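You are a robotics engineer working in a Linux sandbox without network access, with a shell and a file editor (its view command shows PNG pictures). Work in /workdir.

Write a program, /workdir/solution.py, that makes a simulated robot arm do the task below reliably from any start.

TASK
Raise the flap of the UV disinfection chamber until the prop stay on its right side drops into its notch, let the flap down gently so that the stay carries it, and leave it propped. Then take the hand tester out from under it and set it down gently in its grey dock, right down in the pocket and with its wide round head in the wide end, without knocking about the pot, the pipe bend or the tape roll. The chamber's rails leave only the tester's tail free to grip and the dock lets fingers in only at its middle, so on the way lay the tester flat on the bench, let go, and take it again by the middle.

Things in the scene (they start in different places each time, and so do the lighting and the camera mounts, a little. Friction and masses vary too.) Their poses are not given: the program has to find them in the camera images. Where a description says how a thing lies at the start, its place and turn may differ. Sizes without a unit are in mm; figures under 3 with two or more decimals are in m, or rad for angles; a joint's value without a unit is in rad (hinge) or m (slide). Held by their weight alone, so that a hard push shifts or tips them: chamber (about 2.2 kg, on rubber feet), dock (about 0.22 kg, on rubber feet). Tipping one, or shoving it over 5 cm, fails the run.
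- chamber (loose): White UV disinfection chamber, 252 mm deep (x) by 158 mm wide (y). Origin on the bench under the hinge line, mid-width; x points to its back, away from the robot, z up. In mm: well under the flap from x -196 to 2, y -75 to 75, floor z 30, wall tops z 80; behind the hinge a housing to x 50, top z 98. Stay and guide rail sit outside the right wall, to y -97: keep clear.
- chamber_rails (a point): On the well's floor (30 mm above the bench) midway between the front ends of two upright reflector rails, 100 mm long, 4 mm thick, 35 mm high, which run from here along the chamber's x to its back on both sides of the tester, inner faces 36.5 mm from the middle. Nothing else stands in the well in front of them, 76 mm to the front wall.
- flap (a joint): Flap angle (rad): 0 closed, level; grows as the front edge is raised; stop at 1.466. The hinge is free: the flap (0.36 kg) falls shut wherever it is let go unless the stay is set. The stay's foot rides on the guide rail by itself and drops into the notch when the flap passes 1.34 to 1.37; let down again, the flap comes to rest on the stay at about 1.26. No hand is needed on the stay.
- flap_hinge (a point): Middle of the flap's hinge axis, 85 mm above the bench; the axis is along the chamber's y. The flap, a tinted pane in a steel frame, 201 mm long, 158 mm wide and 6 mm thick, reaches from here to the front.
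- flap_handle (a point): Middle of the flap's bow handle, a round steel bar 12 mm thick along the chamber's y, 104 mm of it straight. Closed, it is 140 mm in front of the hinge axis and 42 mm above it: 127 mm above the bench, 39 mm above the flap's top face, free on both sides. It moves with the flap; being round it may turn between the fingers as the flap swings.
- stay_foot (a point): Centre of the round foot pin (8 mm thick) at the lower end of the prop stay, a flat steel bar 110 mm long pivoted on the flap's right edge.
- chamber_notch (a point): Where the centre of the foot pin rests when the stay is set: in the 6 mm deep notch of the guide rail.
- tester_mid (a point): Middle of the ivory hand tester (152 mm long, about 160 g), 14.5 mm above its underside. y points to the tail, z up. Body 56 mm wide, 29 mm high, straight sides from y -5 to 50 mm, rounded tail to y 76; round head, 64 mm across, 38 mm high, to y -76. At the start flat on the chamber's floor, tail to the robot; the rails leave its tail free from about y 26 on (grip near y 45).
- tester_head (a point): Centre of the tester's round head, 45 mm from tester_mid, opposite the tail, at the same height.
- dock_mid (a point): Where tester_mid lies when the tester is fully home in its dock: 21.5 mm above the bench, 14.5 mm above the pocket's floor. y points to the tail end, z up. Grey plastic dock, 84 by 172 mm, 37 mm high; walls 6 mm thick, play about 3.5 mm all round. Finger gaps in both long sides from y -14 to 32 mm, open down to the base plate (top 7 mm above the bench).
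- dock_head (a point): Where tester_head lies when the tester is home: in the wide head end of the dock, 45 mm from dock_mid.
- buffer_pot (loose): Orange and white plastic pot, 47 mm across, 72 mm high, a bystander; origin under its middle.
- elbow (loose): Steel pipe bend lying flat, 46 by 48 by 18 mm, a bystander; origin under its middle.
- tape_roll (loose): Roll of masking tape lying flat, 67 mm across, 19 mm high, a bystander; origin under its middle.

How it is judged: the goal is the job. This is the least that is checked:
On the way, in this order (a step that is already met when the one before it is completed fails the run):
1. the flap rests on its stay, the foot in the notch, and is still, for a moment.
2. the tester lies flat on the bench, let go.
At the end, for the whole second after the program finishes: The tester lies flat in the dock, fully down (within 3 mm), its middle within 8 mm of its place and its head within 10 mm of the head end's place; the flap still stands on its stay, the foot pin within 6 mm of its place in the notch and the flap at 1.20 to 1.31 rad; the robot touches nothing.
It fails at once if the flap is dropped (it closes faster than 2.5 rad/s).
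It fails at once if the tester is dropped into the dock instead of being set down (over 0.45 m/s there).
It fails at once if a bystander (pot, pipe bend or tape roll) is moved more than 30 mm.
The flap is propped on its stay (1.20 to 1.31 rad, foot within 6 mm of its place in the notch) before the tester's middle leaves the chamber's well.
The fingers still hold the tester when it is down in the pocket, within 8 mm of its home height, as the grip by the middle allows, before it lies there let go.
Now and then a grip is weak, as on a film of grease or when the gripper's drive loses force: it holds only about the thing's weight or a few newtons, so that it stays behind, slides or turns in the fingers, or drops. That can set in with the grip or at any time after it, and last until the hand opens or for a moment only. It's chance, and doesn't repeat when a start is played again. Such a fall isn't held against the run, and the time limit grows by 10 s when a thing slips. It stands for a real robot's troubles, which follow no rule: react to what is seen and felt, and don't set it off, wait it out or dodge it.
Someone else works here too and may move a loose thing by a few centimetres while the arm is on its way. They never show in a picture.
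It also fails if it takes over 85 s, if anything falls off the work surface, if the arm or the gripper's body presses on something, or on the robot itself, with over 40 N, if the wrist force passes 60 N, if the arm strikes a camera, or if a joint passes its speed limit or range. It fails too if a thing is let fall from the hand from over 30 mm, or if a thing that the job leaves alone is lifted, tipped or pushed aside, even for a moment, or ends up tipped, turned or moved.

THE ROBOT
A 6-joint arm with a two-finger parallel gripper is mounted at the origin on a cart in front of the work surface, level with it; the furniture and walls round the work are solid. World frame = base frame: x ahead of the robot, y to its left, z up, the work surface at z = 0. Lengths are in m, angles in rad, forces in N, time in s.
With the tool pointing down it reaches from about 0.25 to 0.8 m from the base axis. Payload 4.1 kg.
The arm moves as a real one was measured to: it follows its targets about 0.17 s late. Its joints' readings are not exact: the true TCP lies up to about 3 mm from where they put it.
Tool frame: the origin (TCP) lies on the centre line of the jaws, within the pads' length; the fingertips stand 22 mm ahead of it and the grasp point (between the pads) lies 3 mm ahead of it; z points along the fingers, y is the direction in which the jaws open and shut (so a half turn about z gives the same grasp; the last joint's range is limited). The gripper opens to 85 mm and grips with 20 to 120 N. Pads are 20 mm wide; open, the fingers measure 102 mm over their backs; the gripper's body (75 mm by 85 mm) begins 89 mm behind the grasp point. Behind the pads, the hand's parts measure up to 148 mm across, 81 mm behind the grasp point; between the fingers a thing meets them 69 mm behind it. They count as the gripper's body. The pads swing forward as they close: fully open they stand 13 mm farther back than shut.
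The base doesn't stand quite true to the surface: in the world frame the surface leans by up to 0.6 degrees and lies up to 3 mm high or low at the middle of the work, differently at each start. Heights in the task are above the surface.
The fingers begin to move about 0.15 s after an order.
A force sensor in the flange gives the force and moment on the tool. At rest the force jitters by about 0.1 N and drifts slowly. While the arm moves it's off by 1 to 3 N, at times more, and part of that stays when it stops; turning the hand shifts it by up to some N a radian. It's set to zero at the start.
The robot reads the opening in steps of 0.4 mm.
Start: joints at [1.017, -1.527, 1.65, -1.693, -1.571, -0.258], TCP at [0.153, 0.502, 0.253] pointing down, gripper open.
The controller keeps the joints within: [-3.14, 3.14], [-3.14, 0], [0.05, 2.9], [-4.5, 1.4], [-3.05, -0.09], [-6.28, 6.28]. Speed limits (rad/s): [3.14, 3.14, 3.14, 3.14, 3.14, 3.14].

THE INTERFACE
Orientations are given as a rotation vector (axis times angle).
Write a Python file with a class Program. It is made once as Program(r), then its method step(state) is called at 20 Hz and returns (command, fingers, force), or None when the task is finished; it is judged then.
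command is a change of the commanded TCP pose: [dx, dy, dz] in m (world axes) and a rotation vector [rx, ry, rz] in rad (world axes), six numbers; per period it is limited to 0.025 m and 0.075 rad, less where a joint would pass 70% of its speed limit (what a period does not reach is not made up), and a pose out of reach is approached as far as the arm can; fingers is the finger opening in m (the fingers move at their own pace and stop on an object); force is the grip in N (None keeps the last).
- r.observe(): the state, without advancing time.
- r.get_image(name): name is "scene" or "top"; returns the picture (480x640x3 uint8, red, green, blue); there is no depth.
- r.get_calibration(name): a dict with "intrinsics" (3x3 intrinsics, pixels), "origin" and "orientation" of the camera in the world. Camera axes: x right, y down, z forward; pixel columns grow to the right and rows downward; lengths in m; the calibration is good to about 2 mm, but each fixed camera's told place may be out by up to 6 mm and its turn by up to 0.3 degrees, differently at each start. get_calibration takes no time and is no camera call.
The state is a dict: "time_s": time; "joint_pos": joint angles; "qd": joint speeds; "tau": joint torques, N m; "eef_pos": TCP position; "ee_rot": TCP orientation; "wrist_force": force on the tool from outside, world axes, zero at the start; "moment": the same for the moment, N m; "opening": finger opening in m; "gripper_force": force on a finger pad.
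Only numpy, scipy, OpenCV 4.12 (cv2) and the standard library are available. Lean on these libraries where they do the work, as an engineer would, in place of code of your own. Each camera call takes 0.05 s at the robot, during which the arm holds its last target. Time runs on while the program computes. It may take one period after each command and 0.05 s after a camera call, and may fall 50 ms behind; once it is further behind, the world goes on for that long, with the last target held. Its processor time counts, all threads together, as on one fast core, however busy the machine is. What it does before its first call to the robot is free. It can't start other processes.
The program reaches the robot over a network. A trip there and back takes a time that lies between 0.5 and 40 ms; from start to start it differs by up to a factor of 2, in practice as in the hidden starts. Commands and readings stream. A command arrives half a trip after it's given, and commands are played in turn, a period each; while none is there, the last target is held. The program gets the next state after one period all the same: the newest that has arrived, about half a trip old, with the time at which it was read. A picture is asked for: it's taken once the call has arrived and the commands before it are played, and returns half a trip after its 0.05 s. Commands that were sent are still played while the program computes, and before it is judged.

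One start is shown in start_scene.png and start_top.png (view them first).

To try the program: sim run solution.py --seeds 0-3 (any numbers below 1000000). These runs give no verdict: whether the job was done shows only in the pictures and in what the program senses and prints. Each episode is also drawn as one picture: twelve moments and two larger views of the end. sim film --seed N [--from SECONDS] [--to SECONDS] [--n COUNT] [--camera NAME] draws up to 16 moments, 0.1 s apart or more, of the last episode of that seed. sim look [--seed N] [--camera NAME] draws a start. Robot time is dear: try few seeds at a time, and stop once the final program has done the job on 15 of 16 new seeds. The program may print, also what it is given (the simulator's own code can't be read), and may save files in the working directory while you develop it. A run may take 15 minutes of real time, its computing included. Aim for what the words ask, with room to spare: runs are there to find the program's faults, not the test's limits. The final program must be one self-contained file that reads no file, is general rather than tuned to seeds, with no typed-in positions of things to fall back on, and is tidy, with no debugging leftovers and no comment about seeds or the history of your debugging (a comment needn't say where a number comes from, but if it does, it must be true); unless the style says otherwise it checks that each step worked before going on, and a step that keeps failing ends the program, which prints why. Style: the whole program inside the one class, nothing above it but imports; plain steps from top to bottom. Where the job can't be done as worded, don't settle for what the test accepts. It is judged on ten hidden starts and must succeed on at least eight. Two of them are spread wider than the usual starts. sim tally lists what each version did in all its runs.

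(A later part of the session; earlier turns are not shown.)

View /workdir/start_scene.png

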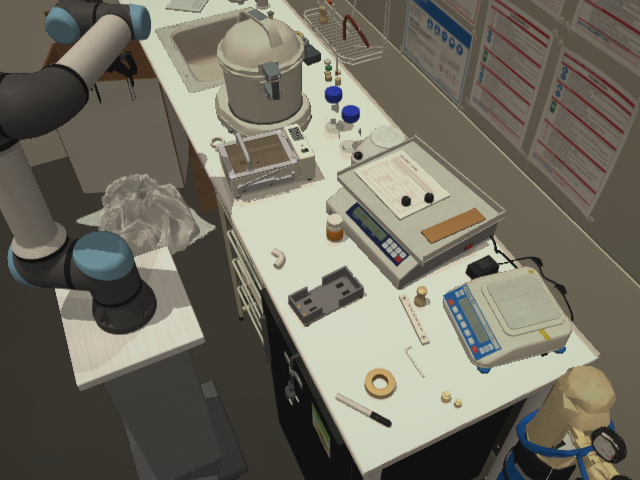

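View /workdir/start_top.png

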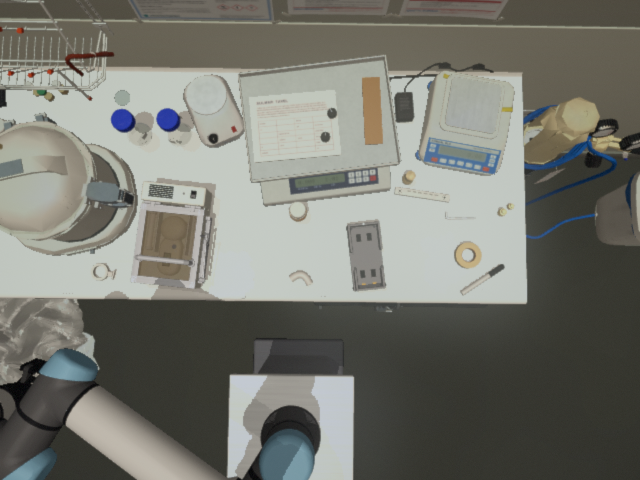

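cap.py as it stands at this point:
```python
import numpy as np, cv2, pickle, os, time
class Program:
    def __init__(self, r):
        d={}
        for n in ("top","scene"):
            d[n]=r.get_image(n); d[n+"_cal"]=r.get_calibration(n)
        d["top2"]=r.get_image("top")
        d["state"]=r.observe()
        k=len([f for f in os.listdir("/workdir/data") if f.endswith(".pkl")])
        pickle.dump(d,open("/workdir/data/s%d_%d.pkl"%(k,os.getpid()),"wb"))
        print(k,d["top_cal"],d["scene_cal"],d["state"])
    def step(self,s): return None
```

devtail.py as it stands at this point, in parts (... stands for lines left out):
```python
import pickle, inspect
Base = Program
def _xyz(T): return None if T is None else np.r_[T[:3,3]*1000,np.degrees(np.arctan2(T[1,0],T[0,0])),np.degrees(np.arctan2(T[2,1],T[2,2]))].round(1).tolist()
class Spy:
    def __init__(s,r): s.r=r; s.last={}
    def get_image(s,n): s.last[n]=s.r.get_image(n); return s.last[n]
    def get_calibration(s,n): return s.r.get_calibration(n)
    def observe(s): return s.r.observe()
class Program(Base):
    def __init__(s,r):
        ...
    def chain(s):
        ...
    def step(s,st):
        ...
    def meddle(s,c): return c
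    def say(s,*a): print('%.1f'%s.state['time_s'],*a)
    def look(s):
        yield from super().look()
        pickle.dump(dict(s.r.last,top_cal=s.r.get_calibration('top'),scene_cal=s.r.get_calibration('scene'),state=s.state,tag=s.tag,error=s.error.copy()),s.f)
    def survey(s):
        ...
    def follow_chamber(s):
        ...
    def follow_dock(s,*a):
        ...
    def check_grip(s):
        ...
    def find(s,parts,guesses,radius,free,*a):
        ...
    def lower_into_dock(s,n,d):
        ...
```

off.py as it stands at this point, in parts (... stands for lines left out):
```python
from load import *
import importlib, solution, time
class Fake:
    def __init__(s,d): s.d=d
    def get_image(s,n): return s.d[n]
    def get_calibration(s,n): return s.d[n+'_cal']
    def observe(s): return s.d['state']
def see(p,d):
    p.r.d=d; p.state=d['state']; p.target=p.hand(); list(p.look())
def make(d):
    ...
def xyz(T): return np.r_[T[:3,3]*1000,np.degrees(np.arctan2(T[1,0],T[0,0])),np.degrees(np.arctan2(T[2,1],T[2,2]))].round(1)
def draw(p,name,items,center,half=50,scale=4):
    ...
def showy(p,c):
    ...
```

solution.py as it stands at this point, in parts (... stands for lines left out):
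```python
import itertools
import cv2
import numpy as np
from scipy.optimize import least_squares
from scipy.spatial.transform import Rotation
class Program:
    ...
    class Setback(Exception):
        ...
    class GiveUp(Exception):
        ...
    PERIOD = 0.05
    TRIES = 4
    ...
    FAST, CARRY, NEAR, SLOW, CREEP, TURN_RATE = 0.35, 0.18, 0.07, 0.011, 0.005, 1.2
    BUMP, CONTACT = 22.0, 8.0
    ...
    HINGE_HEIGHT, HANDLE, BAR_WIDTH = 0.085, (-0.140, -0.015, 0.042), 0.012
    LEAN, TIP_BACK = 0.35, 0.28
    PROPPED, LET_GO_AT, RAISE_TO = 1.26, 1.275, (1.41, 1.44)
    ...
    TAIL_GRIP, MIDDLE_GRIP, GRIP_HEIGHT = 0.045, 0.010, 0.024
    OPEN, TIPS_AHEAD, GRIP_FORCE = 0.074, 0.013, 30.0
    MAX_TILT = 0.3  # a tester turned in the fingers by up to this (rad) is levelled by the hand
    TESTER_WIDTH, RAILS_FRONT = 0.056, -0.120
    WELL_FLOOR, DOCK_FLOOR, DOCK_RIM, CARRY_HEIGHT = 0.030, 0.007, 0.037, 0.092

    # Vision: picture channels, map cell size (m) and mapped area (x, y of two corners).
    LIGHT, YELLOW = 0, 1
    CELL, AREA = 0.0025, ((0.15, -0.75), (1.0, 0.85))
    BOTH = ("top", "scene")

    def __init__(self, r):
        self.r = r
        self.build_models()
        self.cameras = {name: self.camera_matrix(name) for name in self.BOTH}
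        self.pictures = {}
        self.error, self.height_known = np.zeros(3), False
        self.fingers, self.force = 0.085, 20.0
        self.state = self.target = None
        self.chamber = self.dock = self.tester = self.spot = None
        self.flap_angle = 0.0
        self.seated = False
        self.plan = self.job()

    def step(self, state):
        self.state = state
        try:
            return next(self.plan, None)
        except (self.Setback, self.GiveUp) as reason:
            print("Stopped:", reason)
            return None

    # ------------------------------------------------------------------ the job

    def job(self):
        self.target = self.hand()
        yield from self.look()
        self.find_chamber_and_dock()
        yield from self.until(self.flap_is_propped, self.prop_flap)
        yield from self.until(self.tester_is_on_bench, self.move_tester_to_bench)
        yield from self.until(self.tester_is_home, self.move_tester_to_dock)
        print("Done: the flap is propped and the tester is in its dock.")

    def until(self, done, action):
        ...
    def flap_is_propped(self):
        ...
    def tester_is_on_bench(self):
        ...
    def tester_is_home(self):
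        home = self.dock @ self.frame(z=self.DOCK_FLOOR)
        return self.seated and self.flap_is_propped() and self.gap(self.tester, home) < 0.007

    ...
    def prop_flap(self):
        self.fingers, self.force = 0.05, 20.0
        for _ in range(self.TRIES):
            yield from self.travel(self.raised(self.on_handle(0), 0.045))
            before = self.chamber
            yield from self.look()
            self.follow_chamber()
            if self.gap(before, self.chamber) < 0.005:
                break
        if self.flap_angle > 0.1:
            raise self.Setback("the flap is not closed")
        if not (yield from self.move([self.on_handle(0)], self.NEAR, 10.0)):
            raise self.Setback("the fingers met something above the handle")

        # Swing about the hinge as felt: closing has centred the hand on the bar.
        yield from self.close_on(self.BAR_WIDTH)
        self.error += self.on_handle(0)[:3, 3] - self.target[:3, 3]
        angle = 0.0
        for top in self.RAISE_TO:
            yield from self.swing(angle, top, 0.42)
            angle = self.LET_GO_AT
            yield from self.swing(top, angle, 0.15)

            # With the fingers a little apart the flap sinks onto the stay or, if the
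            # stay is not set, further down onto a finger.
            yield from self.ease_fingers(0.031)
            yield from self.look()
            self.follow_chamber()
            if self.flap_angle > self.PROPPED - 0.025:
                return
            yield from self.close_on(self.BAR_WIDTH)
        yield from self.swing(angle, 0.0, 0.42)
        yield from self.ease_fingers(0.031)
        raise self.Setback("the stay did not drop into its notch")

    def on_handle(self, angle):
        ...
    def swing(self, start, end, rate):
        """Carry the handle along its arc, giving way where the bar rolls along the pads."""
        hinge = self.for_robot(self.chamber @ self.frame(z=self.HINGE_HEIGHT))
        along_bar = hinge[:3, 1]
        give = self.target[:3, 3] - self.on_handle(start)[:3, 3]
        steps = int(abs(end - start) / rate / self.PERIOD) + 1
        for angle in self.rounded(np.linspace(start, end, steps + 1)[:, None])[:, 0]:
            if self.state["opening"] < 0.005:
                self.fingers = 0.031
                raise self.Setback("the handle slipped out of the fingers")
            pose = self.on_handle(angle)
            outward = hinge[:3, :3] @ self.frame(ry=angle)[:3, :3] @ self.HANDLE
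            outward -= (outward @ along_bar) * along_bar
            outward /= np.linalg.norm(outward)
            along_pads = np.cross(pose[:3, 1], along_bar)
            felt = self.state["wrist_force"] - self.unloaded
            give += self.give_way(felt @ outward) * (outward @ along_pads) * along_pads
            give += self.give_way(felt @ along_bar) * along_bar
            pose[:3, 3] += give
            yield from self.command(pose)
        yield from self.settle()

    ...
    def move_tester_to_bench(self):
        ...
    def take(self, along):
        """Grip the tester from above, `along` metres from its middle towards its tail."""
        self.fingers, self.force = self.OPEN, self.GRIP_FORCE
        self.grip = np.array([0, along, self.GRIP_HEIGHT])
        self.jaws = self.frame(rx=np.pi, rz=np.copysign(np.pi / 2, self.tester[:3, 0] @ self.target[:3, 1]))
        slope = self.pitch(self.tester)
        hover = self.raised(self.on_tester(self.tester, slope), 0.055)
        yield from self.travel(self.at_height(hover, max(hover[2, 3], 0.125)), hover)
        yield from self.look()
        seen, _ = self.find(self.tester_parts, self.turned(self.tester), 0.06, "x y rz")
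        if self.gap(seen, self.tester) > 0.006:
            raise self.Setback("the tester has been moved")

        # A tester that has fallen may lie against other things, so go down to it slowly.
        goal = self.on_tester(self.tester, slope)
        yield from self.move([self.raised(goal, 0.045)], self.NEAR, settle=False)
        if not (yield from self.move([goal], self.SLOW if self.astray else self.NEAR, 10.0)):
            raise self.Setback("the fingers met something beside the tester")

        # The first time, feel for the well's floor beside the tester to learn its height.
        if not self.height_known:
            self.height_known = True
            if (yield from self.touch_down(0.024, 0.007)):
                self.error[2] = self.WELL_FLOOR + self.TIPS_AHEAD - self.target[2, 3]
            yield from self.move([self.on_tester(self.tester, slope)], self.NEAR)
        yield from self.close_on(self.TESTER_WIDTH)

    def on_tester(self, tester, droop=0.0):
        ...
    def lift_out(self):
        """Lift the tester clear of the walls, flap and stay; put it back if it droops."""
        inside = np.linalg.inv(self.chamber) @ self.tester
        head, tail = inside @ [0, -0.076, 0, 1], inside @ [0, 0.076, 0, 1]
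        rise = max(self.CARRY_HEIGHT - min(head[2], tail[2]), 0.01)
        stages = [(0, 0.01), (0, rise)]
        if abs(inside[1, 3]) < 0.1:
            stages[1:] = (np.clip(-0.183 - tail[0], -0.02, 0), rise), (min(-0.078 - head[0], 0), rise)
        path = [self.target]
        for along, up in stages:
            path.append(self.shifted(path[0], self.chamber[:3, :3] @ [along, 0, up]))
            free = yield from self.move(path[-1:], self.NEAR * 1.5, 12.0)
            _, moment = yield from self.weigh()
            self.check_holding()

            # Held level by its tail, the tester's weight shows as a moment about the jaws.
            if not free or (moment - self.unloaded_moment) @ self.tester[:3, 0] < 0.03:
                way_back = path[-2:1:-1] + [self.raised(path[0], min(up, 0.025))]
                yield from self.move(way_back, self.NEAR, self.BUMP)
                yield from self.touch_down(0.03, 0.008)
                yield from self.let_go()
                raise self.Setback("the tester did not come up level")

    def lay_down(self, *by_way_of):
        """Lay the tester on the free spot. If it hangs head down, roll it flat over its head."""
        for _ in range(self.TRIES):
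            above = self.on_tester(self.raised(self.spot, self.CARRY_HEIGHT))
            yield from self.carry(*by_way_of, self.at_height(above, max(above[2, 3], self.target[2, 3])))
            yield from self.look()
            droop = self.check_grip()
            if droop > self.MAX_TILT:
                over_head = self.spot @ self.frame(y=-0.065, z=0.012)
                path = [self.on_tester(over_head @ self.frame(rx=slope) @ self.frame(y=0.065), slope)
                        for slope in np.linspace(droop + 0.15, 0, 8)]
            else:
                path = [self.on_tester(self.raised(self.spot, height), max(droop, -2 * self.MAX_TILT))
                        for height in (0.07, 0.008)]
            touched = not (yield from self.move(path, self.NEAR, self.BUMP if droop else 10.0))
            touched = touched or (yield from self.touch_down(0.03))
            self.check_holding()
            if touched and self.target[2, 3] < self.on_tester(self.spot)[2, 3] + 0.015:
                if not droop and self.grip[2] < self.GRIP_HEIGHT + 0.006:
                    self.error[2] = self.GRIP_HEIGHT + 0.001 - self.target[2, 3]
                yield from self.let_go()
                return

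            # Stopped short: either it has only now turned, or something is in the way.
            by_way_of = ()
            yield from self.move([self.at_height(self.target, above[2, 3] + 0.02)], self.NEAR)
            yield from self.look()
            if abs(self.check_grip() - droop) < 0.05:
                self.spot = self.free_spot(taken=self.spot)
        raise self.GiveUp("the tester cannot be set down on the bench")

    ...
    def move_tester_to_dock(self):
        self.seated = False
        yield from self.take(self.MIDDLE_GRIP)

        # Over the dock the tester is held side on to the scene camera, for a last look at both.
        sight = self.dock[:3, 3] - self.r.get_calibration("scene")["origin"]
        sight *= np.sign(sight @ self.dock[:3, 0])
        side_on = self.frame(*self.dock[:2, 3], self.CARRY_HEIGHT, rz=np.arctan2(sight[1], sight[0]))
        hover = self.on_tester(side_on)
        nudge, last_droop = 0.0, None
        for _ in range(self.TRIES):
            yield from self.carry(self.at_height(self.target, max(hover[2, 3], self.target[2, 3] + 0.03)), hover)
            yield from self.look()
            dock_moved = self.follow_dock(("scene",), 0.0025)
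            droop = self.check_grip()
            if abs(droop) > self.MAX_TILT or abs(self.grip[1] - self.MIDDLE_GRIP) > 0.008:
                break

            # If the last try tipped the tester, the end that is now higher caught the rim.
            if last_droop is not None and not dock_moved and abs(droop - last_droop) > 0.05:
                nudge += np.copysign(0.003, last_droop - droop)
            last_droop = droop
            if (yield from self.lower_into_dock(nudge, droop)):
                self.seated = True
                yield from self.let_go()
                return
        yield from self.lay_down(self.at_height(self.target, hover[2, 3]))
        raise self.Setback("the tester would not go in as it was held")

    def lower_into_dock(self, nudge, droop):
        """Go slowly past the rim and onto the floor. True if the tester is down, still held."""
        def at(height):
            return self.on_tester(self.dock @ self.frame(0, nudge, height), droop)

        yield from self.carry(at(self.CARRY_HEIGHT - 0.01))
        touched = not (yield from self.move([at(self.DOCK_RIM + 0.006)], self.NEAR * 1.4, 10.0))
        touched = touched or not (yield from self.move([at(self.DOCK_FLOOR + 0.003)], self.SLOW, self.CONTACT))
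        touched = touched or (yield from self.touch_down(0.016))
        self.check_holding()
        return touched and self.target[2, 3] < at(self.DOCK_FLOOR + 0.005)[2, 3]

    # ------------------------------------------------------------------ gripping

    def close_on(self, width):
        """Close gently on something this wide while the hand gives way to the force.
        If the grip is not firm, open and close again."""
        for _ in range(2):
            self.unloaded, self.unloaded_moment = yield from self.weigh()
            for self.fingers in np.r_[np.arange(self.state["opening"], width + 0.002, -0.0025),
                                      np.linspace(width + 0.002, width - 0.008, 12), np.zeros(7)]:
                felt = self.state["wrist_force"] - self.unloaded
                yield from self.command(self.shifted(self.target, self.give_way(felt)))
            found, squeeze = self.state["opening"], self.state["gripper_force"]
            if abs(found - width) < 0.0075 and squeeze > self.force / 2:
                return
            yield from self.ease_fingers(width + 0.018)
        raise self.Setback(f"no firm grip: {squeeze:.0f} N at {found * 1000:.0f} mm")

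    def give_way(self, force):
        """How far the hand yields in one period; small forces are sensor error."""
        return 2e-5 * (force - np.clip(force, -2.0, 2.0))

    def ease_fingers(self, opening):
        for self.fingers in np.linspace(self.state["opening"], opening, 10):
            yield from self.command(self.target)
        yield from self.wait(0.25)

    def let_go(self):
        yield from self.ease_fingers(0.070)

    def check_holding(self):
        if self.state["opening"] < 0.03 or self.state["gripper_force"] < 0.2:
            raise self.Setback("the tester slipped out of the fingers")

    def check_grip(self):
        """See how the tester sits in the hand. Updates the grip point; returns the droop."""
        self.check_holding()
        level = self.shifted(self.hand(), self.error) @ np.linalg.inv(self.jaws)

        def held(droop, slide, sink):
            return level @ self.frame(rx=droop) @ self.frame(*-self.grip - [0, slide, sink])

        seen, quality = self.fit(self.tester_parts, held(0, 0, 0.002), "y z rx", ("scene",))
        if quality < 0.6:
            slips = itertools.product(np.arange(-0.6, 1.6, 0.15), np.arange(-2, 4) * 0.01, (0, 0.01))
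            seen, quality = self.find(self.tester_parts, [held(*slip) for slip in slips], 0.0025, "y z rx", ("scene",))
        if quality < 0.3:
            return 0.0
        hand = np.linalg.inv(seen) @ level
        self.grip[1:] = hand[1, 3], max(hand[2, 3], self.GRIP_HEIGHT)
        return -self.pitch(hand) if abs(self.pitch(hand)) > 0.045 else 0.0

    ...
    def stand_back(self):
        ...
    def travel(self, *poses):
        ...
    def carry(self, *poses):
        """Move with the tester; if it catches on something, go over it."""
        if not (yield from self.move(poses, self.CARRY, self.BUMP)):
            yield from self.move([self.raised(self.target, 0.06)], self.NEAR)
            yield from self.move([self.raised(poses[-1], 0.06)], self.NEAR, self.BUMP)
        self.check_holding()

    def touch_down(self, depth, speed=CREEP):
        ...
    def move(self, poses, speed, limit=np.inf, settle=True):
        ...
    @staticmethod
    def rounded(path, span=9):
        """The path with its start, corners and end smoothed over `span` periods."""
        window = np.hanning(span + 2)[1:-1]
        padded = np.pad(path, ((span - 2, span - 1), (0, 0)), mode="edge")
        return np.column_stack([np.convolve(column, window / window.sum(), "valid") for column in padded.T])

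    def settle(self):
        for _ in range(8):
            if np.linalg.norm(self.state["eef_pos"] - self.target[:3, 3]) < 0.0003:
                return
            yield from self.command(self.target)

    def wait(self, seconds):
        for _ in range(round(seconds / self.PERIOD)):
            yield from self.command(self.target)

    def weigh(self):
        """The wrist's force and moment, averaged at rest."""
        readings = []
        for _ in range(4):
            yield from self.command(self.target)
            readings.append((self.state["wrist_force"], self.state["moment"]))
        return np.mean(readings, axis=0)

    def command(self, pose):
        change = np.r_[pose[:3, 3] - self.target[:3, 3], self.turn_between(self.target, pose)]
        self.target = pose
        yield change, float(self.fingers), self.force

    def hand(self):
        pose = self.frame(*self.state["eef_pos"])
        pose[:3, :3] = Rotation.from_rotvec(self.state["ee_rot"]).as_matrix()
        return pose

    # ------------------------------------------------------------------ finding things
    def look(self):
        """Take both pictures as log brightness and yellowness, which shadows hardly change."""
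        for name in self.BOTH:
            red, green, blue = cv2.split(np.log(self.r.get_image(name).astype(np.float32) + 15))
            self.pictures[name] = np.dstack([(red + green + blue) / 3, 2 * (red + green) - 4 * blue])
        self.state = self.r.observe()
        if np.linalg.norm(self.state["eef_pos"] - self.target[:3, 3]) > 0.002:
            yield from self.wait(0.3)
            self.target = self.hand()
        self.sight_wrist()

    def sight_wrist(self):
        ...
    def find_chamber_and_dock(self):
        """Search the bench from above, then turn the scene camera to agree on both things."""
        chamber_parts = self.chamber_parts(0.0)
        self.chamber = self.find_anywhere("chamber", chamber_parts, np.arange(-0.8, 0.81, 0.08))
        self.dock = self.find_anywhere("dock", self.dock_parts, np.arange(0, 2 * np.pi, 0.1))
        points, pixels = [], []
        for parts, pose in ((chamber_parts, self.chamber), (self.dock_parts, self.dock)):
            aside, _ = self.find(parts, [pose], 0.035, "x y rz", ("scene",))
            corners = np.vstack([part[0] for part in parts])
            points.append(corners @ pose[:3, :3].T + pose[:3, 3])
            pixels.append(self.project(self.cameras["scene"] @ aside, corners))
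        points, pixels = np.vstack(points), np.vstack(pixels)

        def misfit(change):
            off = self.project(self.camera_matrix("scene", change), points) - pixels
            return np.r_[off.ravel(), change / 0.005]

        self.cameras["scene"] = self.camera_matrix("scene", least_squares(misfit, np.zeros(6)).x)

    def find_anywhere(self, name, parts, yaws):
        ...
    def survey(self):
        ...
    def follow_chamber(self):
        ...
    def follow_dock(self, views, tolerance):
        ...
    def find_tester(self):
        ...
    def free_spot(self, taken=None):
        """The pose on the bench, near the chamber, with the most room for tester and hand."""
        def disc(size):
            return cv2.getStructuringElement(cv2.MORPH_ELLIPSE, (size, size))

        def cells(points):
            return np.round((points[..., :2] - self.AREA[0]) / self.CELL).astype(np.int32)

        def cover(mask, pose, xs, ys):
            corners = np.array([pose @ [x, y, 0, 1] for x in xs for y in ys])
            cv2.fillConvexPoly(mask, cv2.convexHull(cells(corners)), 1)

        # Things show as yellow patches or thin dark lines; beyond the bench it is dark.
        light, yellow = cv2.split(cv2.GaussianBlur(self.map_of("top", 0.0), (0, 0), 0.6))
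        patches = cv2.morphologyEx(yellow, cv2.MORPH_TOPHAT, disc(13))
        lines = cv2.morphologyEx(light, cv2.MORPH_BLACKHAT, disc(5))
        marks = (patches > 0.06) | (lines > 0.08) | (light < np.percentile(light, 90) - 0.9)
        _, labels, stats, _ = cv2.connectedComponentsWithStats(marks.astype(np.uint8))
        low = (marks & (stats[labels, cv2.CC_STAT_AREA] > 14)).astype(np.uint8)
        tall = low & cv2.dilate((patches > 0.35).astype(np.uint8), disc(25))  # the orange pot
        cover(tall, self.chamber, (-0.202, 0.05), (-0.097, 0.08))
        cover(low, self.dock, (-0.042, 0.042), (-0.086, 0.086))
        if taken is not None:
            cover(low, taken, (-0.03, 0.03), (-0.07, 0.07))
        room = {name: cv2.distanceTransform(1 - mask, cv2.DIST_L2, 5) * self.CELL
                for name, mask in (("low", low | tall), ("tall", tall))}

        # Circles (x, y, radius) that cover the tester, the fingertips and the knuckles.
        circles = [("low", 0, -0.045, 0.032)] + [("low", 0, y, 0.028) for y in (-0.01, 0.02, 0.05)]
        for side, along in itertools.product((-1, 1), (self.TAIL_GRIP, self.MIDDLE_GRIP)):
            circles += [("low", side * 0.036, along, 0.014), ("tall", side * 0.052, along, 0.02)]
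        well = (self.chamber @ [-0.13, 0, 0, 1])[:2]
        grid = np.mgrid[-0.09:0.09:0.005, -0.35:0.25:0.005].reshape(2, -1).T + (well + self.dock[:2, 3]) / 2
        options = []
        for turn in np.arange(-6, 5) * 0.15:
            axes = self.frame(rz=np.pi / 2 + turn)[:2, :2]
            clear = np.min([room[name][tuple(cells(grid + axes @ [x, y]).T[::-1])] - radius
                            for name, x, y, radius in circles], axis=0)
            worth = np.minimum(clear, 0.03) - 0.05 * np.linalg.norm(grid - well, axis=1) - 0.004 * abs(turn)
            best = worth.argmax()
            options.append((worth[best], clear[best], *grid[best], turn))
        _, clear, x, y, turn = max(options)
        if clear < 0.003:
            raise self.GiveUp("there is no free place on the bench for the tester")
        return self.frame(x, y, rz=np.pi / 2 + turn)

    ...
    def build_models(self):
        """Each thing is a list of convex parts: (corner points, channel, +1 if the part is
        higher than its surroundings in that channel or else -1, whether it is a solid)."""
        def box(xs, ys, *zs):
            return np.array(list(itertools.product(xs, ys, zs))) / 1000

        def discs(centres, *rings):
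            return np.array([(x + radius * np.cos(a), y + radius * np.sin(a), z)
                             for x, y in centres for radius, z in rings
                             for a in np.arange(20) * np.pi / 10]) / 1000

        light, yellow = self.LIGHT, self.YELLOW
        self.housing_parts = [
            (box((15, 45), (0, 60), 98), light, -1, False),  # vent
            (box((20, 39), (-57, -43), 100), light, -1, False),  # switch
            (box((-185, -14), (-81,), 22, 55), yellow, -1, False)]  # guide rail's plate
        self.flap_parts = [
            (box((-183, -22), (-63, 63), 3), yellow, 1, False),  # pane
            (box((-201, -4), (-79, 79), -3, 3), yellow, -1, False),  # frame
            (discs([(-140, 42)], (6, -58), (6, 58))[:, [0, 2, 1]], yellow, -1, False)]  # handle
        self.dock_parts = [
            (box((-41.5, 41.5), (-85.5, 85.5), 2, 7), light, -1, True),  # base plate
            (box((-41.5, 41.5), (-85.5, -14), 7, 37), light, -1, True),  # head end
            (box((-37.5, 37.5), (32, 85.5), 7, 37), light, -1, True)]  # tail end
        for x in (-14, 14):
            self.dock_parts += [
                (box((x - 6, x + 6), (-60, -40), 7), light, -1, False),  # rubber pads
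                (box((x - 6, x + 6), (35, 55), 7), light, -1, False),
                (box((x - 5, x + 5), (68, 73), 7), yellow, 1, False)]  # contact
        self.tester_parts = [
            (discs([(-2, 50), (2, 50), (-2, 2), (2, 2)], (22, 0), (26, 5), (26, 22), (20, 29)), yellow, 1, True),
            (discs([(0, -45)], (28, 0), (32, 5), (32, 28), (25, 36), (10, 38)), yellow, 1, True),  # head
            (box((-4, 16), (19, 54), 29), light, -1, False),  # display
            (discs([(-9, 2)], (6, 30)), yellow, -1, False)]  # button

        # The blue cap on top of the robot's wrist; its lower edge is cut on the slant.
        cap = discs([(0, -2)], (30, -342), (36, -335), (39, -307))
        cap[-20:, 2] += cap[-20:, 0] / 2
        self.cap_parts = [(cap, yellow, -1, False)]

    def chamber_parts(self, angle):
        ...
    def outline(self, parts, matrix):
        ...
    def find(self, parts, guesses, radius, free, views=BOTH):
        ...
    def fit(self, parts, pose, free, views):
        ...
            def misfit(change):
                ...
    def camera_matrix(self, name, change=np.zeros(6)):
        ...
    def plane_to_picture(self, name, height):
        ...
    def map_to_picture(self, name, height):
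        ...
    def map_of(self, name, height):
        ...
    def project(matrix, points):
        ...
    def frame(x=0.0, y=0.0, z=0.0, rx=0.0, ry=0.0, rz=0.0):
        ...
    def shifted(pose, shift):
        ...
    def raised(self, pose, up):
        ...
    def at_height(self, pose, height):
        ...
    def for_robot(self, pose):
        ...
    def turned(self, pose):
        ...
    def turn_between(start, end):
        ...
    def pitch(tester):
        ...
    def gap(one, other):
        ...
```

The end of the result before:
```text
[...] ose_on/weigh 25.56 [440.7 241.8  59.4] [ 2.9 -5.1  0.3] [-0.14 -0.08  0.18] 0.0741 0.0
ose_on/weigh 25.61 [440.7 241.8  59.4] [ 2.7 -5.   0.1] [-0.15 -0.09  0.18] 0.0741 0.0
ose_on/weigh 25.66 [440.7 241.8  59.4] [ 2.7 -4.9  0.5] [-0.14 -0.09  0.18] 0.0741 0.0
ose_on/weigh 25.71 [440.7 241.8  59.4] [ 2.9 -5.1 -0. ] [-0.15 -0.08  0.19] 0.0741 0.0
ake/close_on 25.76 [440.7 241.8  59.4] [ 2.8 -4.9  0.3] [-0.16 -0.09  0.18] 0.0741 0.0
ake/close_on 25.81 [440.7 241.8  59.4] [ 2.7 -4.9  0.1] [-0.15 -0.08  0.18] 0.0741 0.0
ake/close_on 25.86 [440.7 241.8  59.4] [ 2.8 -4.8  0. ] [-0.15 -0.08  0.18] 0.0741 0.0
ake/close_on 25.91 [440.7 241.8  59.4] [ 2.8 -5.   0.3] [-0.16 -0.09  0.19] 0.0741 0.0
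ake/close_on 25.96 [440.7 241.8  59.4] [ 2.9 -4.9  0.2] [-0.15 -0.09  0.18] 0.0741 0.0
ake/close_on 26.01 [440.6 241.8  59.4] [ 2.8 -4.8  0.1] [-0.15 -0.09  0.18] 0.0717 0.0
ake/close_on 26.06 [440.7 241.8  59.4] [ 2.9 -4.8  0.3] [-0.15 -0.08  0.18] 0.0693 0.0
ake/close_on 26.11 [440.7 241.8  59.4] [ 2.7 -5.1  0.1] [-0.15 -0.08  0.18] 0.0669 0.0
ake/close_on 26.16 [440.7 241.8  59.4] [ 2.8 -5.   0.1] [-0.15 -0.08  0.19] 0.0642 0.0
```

```bash
cd /workdir; python3 - <<'E'
s=open('solution.py').read()
def between(a,b,new):
    global s
    i=s.index(a); j=s.index(b,i); s=s[:i]+new+s[j:]
def rep(a,b):
    global s
    assert a in s,a
    s=s.replace(a,b)
between('    def __init__(self, r):','    def step(','''    def __init__(self, r):
        self.r = r
        self.build_models()
        self.cameras = {name: self.camera_matrix(name) for name in self.BOTH}
        self.pictures = {}
        self.error, self.height_known = np.zeros(3), False

        self.state = self.target = None  # the robot as read and as commanded
        self.fingers, self.force = 0.085, 20.0
        self.unloaded_force = self.unloaded_moment = None  # wrist readings before a grip
        self.grip = self.jaws = None  # the hand's place and turn on the tester
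        self.carrying = False

        self.chamber = self.dock = self.tester = self.spot = None
        self.flap_angle = 0.0
        self.astray = False  # the tester is not where it was left
        self.hemmed_in = False  # the fingers could not get down beside it
        self.seated = False  # it was still held when it touched the dock's floor
        self.plan = self.job()

''')
rep("self.gap(self.tester, home) < 0.007","self.gap(self.tester, home) < 0.009")
rep('self.state["wrist_force"] - self.unloaded\n','self.state["wrist_force"] - self.unloaded_force\n')
rep('''        yield from self.move([self.raised(goal, 0.045)], self.NEAR, settle=False)
        if not (yield from self.move([goal], self.SLOW if self.astray else self.NEAR, 10.0)):
            raise self.Setback("the fingers met something beside the tester")
''','''        if self.astray:
            yield from self.move([self.raised(goal, 0.035)], self.NEAR, 10.0)
        speed = self.SLOW if self.astray else self.NEAR
        self.hemmed_in = not (yield from self.move([goal], speed, 10.0))
        if self.hemmed_in:
            raise self.Setback("the fingers met something beside the tester")
''')
rep('''        yield from self.close_on(self.TESTER_WIDTH)
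''','''        yield from self.close_on(self.TESTER_WIDTH)
        self.carrying = True
''')
rep('''            _, moment = yield from self.weigh()
            self.check_holding()
''','''            _, moment = yield from self.weigh()
''')
rep('''(yield from self.touch_down(0.03))
            self.check_holding()
''','''(yield from self.touch_down(0.03))
''')
rep('''(yield from self.touch_down(0.016))
        self.check_holding()
''','''(yield from self.touch_down(0.016))
''')
rep('''        self.seated = False
        yield from self.take(self.MIDDLE_GRIP)
''','''        self.seated = False
        if self.hemmed_in:
            yield from self.move_tester_to_bench()
            return
        yield from self.take(self.MIDDLE_GRIP)
''')
between('    def close_on(','    def check_grip(','''    def close_on(self, width):
        """Close gently on something this wide while the hand gives way to the force.
        If the grip is not firm, open and close again."""
        for _ in range(2):
            self.unloaded_force, self.unloaded_moment = yield from self.weigh()
            approach = np.arange(self.state["opening"], width + 0.002, -0.0025)
            squeeze = np.linspace(width + 0.002, width - 0.008, 12)
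            for opening in (*approach, *squeeze, *np.zeros(7)):
                self.fingers = opening
                felt = self.state["wrist_force"] - self.unloaded_force
                yield from self.command(self.shifted(self.target, self.give_way(felt)))
            found, pad_force = self.state["opening"], self.state["gripper_force"]
            if abs(found - width) < 0.0075 and pad_force > self.force / 2:
                return
            yield from self.ease_fingers(width + 0.018)
        raise self.Setback(f"no firm grip: {pad_force:.0f} N at {found * 1000:.0f} mm")

    @staticmethod
    def give_way(force):
        """How far the hand yields in one period; small forces are sensor error."""
        return 2e-5 * (force - np.clip(force, -2.0, 2.0))

    def ease_fingers(self, goal):
        for opening in np.linspace(self.state["opening"], goal, 10):
            self.fingers = opening
            yield from self.command(self.target)
        yield from self.wait(0.25)

    def let_go(self):
        self.carrying = False
        yield from self.ease_fingers(0.070)

''')
rep('''returns the droop."""
        self.check_holding()
''','''returns the droop."""
''')
rep('''self.NEAR, self.BUMP)
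        self.check_holding()
''','''self.NEAR, self.BUMP)
''')
rep('''    def command(self, pose):
''','''    def command(self, pose):
        """Spend one period heading for this pose, unless the tester has just been lost."""
        if self.carrying and self.state["opening"] < 0.04:
            self.carrying = False
            raise self.Setback("the tester slipped out of the fingers")
''')
rep('''        cover(low, self.dock, (-0.042, 0.042), (-0.086, 0.086))
''','''        cover(low, self.dock, (-0.057, 0.057), (-0.1, 0.1))  # with room for it to be moved
''')
rep('''        yield from self.look()
        self.find_chamber_and_dock()''','''        self.look()
        self.find_chamber_and_dock()''')
rep("yield from self.look()","self.look()")
rep('''        if np.linalg.norm(self.state["eef_pos"] - self.target[:3, 3]) > 0.002:
            yield from self.wait(0.3)
            self.target = self.hand()
''','')
rep('''    def settle(self):
        for _ in range(8):
            if np.linalg.norm(self.state["eef_pos"] - self.target[:3, 3]) < 0.0003:
                return
            yield from self.command(self.target)
''','''    def settle(self):
        """Let the arm catch up. If it cannot, a pose was out of reach: go on from where it is."""
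        for _ in range(10):
            lag = np.linalg.norm(self.state["eef_pos"] - self.target[:3, 3])
            if lag < 0.0003:
                return
            yield from self.command(self.target)
        if lag > 0.001:
            self.target = self.hand()
''')
open('solution.py','w').write(s)
s=open('devtail.py').read()
rep("yield from super().look()","super().look()")
open('devtail.py','w').write(s)
s=open('off.py').read()
rep("list(p.look())","p.look()")
open('off.py','w').write(s)
E
sed -i 's/k=len.*$/k=int(r.get_calibration("top")["origin"][0]*1e7)/; s#data/s%d_%d#more/s%d_%d#; /print(k/d' cap.py; mkdir -p more; sim run cap.py --seeds 100-139 | tail -1
cat > t24.py <<'E'
from off import *
import glob
ims=[]
for fn in sorted(glob.glob('more/*.pkl')):
    p=make(pickle.load(open(fn,'rb'))); p.find_chamber_and_dock(); s=p.free_spot()
    q=[p.fit(parts,pose,'x y rz',(v,))[1] for parts,pose in((p.chamber_parts(0),p.chamber),(p.dock_parts,p.dock)) for v in p.BOTH]
    flip=p.find(p.dock_parts,[p.dock@p.frame(rz=np.pi)],.015,'x y rz',('top',))[1]
    print(xyz(p.chamber)[[0,1,3]],xyz(p.dock)[[0,1,3]],np.round(q,2),'flipped %.2f'%flip,xyz(s)[[0,1,3]])
    im=p.r.d['top'].copy(); M=p.cameras['top']@s
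    for u in p.project(M,p.outline(p.tester_parts,M)[0]): im[int(u[1]),int(u[0])]=(255,0,0)
    ims.append(im[160:315,110:480])
save('a',grid(ims,5))
E
python3 t24.py
```

View /workdir/pics/a.png

```text
40 run
[628.1 212.5  -3.3] [ 488.8 -124.4   80.8] [0.75 0.84 0.93 0.82] flipped 0.64 [ 453.6 -257.2   90. ]
[585.9 286.   -5.2] [ 452.1 -165.9   72.2] [0.7  0.82 0.85 0.81] flipped 0.62 [439.2 100.9  90. ]
[653.4 230.2  -6.1] [ 476.  -177.5   94.2] [0.72 0.83 0.76 0.71] flipped 0.70 [490.   38.3  72.8]
[641.6 229.2  -6.4] [ 461.4 -272.5  102.2] [0.65 0.71 0.75 0.89] flipped 0.67 [481.9  65.6 115.8]
[621.4 298.7   0.5] [ 469.  -186.5  120.2] [0.69 0.84 0.83 0.87] flipped 0.68 [480.2  95.5  90. ]
[649.9 293.7  -8. ] [ 448.4 -110.3   76.3] [0.55 0.71 0.96 0.8 ] flipped 0.66 [444.8 125.7  90. ]
[604.8 253.2   2.2] [ 459.2 -245.1  110.6] [0.59 0.74 0.88 0.78] flipped 0.67 [482.1  51.6 115.8]
[632.4 278.5  -4.5] [ 441.5 -166.6   91.9] [0.71 0.84 0.78 0.8 ] flipped 0.64 [477.1  91.   90. ]
[598.8 244.3  -6.7] [ 472.7 -193.5   99.2] [0.56 0.68 0.92 0.8 ] flipped 0.64 [461.2  63.   90. ]
[600.5 247.3  -9.8] [ 496.8 -203.3  104. ] [0.65 0.78 0.72 0.76] flipped 0.54 [489.6  78.1 115.8]
[605.7 235.2   0.5] [ 482.9 -220.4   97.9] [0.5  0.69 0.83 0.79] flipped 0.68 [454.3 -88.2  90. ]
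[608.4 281.5  -4.6] [ 491.4 -172.4  116.3] [0.77 0.84 0.7  0.82] flipped 0.71 [455.1  99.8 107.2]
[576.8 252.5   3.7] [ 482.8 -234.4   56.7] [0.68 0.71 0.81 0.7 ] flipped 0.62 [470.   54.8 107.2]
[643.6 288.    4.2] [ 447.4 -157.4   66.2] [0.61 0.75 0.84 0.8 ] flipped 0.72 [480.7  75.5  90. ]
[641.9 246.    2.3] [ 480.1 -146.9   93.6] [0.83 0.85 0.71 0.86] flipped 0.72 [436.1  66.9 107.2]
[648.8 202.5   1.7] [ 492.9 -250.9   67.3] [0.76 0.84 0.88 0.8 ] flipped 0.78 [480.9 -81.2  98.6]
[593.2 253.5  -0.3] [ 479.  -263.9   63.9] [0.61 0.75 0.78 0.67] flipped 0.56 [486.1  55.1  98.6]
[619.2 276.1  -1.3] [ 480.8 -171.    93. ] [0.63 0.78 0.72 0.85] flipped 0.54 [475.  79.  90.]
[593.6 230.7  -0.3] [ 506.3 -205.9   88.2] [0.72 0.83 0.82 0.68] flipped 0.72 [464.9  47.7 107.2]
[589.  299.4  -1.3] [ 446.  -201.9  107.6] [0.52 0.76 0.75 0.87] flipped 0.74 [457.5 100.2  90. ]
[644.1 224.   -0.7] [ 467.1 -177.9   67.1] [0.65 0.45 0.67 0.74] flipped 0.69 [475.6  48.8 107.2]
[633.  279.7   4.6] [ 496.4 -205.   122. ] [0.77 0.83 0.86 0.92] flipped 0.66 [449.9  72.2 107.2]
[635.1 265.6  -2.8] [ 486.3 -161.4  110.9] [0.62 0.82 0.83 0.86] flipped 0.75 [475.8  75.3  98.6]
[614.5 281.1  -5.3] [ 493.8 -229.4  105.9] [0.61 0.7  0.66 0.8 ] flipped 0.62 [484.4 101.8 107.2]
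[624.5 235.7  -6.2] [479.8 -96.8 111.8] [0.73 0.77 0.87 0.87] flipped 0.71 [ 477.6 -268.5   90. ]
[622.2 247.9   5.6] [ 507.6 -177.3   98.3] [0.8  0.84 0.87 0.9 ] flipped 0.65 [450.2  64.  124.4]
[651.  249.9  -3.6] [ 494.2 -211.7   74.3] [0.72 0.82 0.93 0.81] flipped 0.63 [492.7  73.2 115.8]
[618.3 269.5  -1.1] [ 461.8 -119.7  104.1] [0.66 0.74 0.74 0.78] flipped 0.84 [445.1  81.2 107.2]
[617.6 257.2  -5.4] [ 466.8 -101.4   66.4] [0.58 0.59 0.83 0.7 ] flipped 0.70 [ 462.5 -251.    90. ]
[623.8 251.8  -9.7] [ 485.4 -236.7  106.3] [0.67 0.79 0.76 0.7 ] flipped 0.68 [470.5  73.5  90. ]
[639.8 296.    5.4] [ 468.5 -174.3   95.6] [0.61 0.79 0.83 0.85] flipped 0.74 [479.4  79.8  98.6]
[642.6 262.9  -3.1] [ 474.1 -217.6  119.8] [0.64 0.77 0.76 0.78] flipped 0.70 [478.4  71.1  90. ]
[629.8 220.1   5.1] [ 489.6 -202.8   88.7] [0.59 0.69 0.75 0.75] flipped 0.70 [ 464.9 -342.1   90. ]
[658.9 239.7  -2.9] [ 462.4 -153.2   98.1] [0.62 0.8  0.73 0.76] flipped 0.75 [435.7  71.5  90. ]
[581.3 277.6  -1.5] [ 501.8 -198.8   79.5] [0.83 0.83 0.72 0.72] flipped 0.64 [451.6  81.1  90. ]
[615.6 254.3  -1.3] [ 459.3 -208.3  104.7] [0.68 0.82 0.91 0.92] flipped 0.63 [487.5  54.4  90. ]
[582.3 221.6   1.5] [ 491.9 -171.3   77.7] [0.8  0.83 0.76 0.88] flipped 0.79 [ 452.1 -301.6   90. ]
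[649.6 206.7  -5.4] [ 497.3 -220.6   64.3] [0.59 0.65 0.84 0.84] flipped 0.71 [508.7  44.2  90. ]
[587.6 250.5  -3.5] [ 514.  -216.    97.8] [0.58 0.75 0.78 0.81] flipped 0.65 [490.9  56.2  90. ]
[594.3 252.3  -4.9] [ 504.3 -196.9   64.5] [0.67 0.81 0.83 0.72] flipped 0.87 [479.5  63.2  90. ]
```

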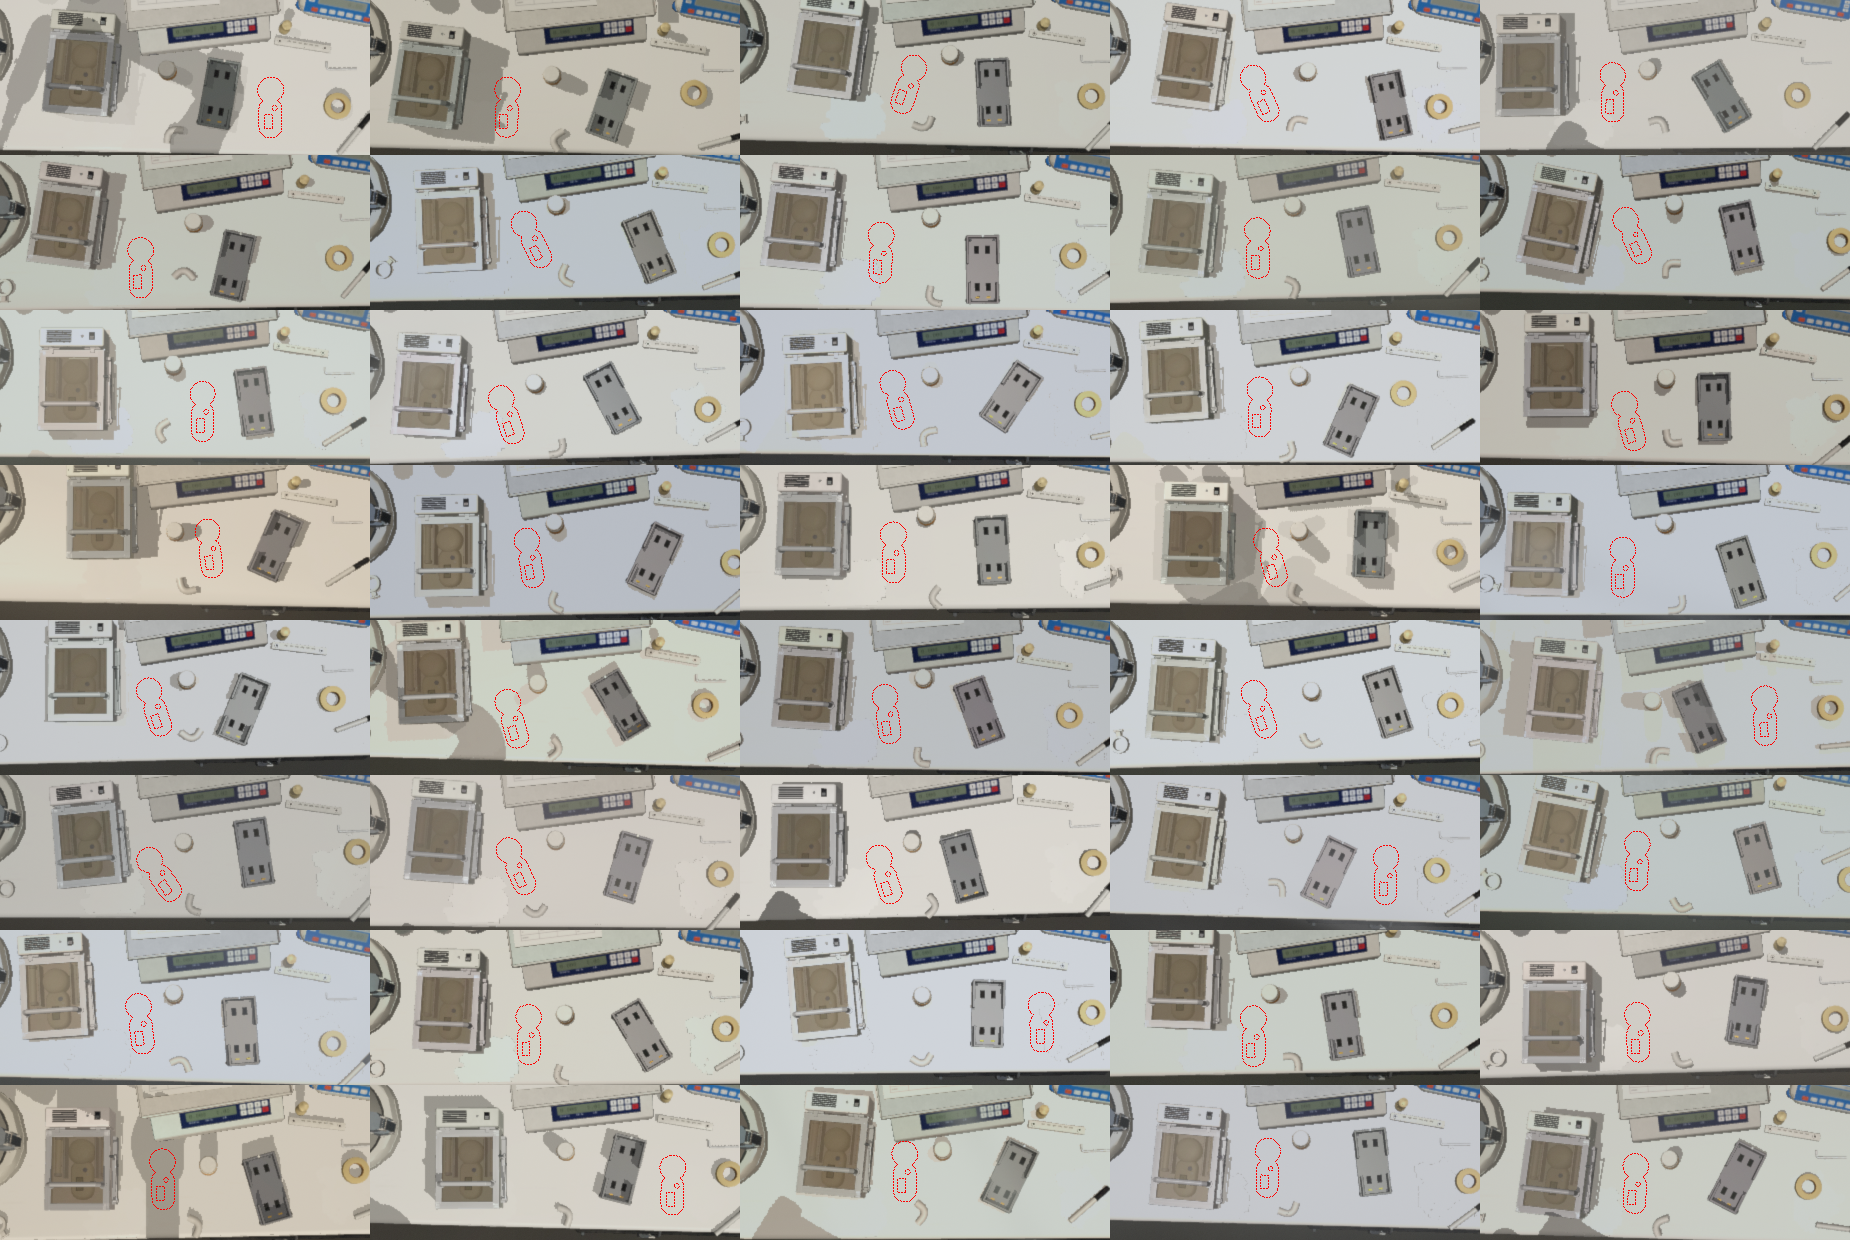

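```bash
cd /workdir; python3 - <<'E'
s=open('solution.py').read()
def rep(a,b):
    global s
    assert a in s,a
    s=s.replace(a,b)
rep('''        self.dock = self.find_anywhere("dock", self.dock_parts, np.arange(0, 2 * np.pi, 0.1))
''','''        dock = self.find_anywhere("dock", self.dock_parts, np.arange(0, np.pi, 0.1))

        # The dock's two ends look much alike, but only the tail end has gold contacts.
        ends = [self.find(self.dock_parts, [dock @ self.frame(rz=turn)], 0.015, "x y rz", ("top",))[0]
                for turn in (0, np.pi)]
        self.dock = max(ends, key=lambda pose: self.fit(self.contact_parts, pose, "x y", ("top",))[1])

''')
rep('''        self.dock_parts = [
''','''        self.contact_parts = [(box((x - 5, x + 5), (68, 73), 7), yellow, 1, False) for x in (-14, 14)]
        self.dock_parts = self.contact_parts + [
''')
i=s.index("        for x in (-14, 14):\n"); j=s.index("        self.tester_parts = [")
s=s[:i]+'''        self.dock_parts += [(box((x - 6, x + 6), (y - 10, y + 10), 7), light, -1, False)  # rubber pads
                            for x in (-14, 14) for y in (-50, 45)]
'''+s[j:]
open('solution.py','w').write(s)
E
cat > t25.py <<'E'
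from off import *
import glob
ims=[]; dt=cv2.distanceTransform; got=[]
def spy(m,*a): got.append(m); return dt(m,*a)
cv2.distanceTransform=spy
for fn in sorted(glob.glob('more/*.pkl'))+sorted(glob.glob('data/*.pkl')):
    p=make(pickle.load(open(fn,'rb'))); p.find_chamber_and_dock(); s=p.free_spot()
    fl=p.find(p.dock_parts,[p.dock@p.frame(rz=np.pi)],.015,'x y rz',('top',))[0]
    c=[p.fit(p.contact_parts,x,'x y',('top',))[1] for x in(p.dock,fl)]
    g=[p.gap(p.fit(parts,pose,'x y rz',('scene',))[0],pose)*1000 for parts,pose in((p.chamber_parts(0),p.chamber),(p.dock_parts,p.dock))]
    print(xyz(p.dock)[3],np.round(c,2),np.round(g,1),end=' | ')
    low,tall=got[-2:]; im=cv2.warpPerspective(p.r.d['top'],p.map_to_picture('top',0),low.shape[::-1],flags=cv2.WARP_INVERSE_MAP|1)
    im[low==0]=(0,0,255); im[tall==0]=(255,0,0); ims.append(im[170:400,70:210].transpose(1,0,2)[::-1,::-1])
save('a',grid(ims,8))
E
python3 t25.py
```

View /workdir/pics/a.png

```text
80.9 [1.   0.38] [0.6 0.8] | 72.2 [1.   0.06] [0.5 0.3] | 94.2 [1.   0.06] [0.4 0.4] | 102.2 [1. 0.] [0.4 1. ] | 120.2 [1. 0.] [0.1 0.1] | 76.3 [1.   0.06] [0.4 0.7] | 110.5 [1. 0.] [0.4 0.4] | 91.9 [1.   0.19] [0.9 0.9] | 99.2 [1. 0.] [0.4 0.6] | 104.1 [1.   0.06] [0.4 0.6] | 97.9 [1. 0.] [1.  0.4] | 116.3 [1.   0.12] [0.5 0.5] | 56.7 [1. 0.] [0.8 0.4] | 66.2 [1. 0.] [0.6 0.6] | 93.6 [1.   0.12] [0.6 0.3] | 67.3 [1. 0.] [1.  0.9] | 63.9 [1. 0.] [0.8 0.7] | 93.1 [1.   0.06] [0.7 0.6] | 88.2 [1.   0.06] [0.3 0.5] | 107.6 [1. 0.] [1.8 0.4] | 67.2 [1.   0.06] [0.8 0.8] | 122.1 [1. 0.] [0.5 0.4] | 110.9 [1.   0.06] [0.1 0.4] | 105.9 [1. 0.] [0.4 0.6] | 111.8 [0.94 0.06] [0.3 0.2] | 98.3 [1. 0.] [0.3 0.3] | 74.3 [1. 0.] [0.3 0.6] | 104.1 [1.   0.06] [0.2 0.4] | 66.4 [1.   0.12] [0.3 0.4] | 106.3 [1.   0.31] [0.2 0.1] | 95.6 [1.   0.31] [0.2 0.4] | 119.8 [1. 0.] [0.4 0.8] | 88.7 [1. 0.] [0.9 0.7] | 98.2 [1. 0.] [0.2 0.8] | 79.5 [1.   0.62] [1.  0.5] | 104.7 [1. 0.] [0.2 0.2] | 77.6 [1.   0.06] [0.5 1. ] | 64.2 [1.   0.12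] [0.3 0.2] | 97.8 [1. 0.] [0.5 0.3] | 64.5 [1. 0.] [0.5 0.5] | 112.7 [1.   0.06] [0.6 1.3] | 78.9 [1. 0.] [0.6 0.8] | 124.1 [1.   0.38] [0.6 0.3] | 93.4 [1.   0.06] [0.5 0.5] | 60.6 [1.   0.12] [0.6 0.2] | 111.7 [1. 0.] [0.1 0.2] | 123.0 [1.   0.12] [1.2 0.6] | 92.5 [1.   0.12] [0.8 0.3] | 65.5 [1.   0.06] [0.6 0.9] | 91.3 [1. 0.] [0.3 0.6] | 88.3 [1.   0.06] [1.1 1. ] | 71.8 [1. 0.] [0.9 0.6] | 114.4 [1. 0.] [0.4 0.2] | 115.7 [1.   0.06] [1.2 0.6] | 74.9 [1. 0.] [0.9 1.1] | 60.4 [1. 0.] [0.3 0.6] |
```

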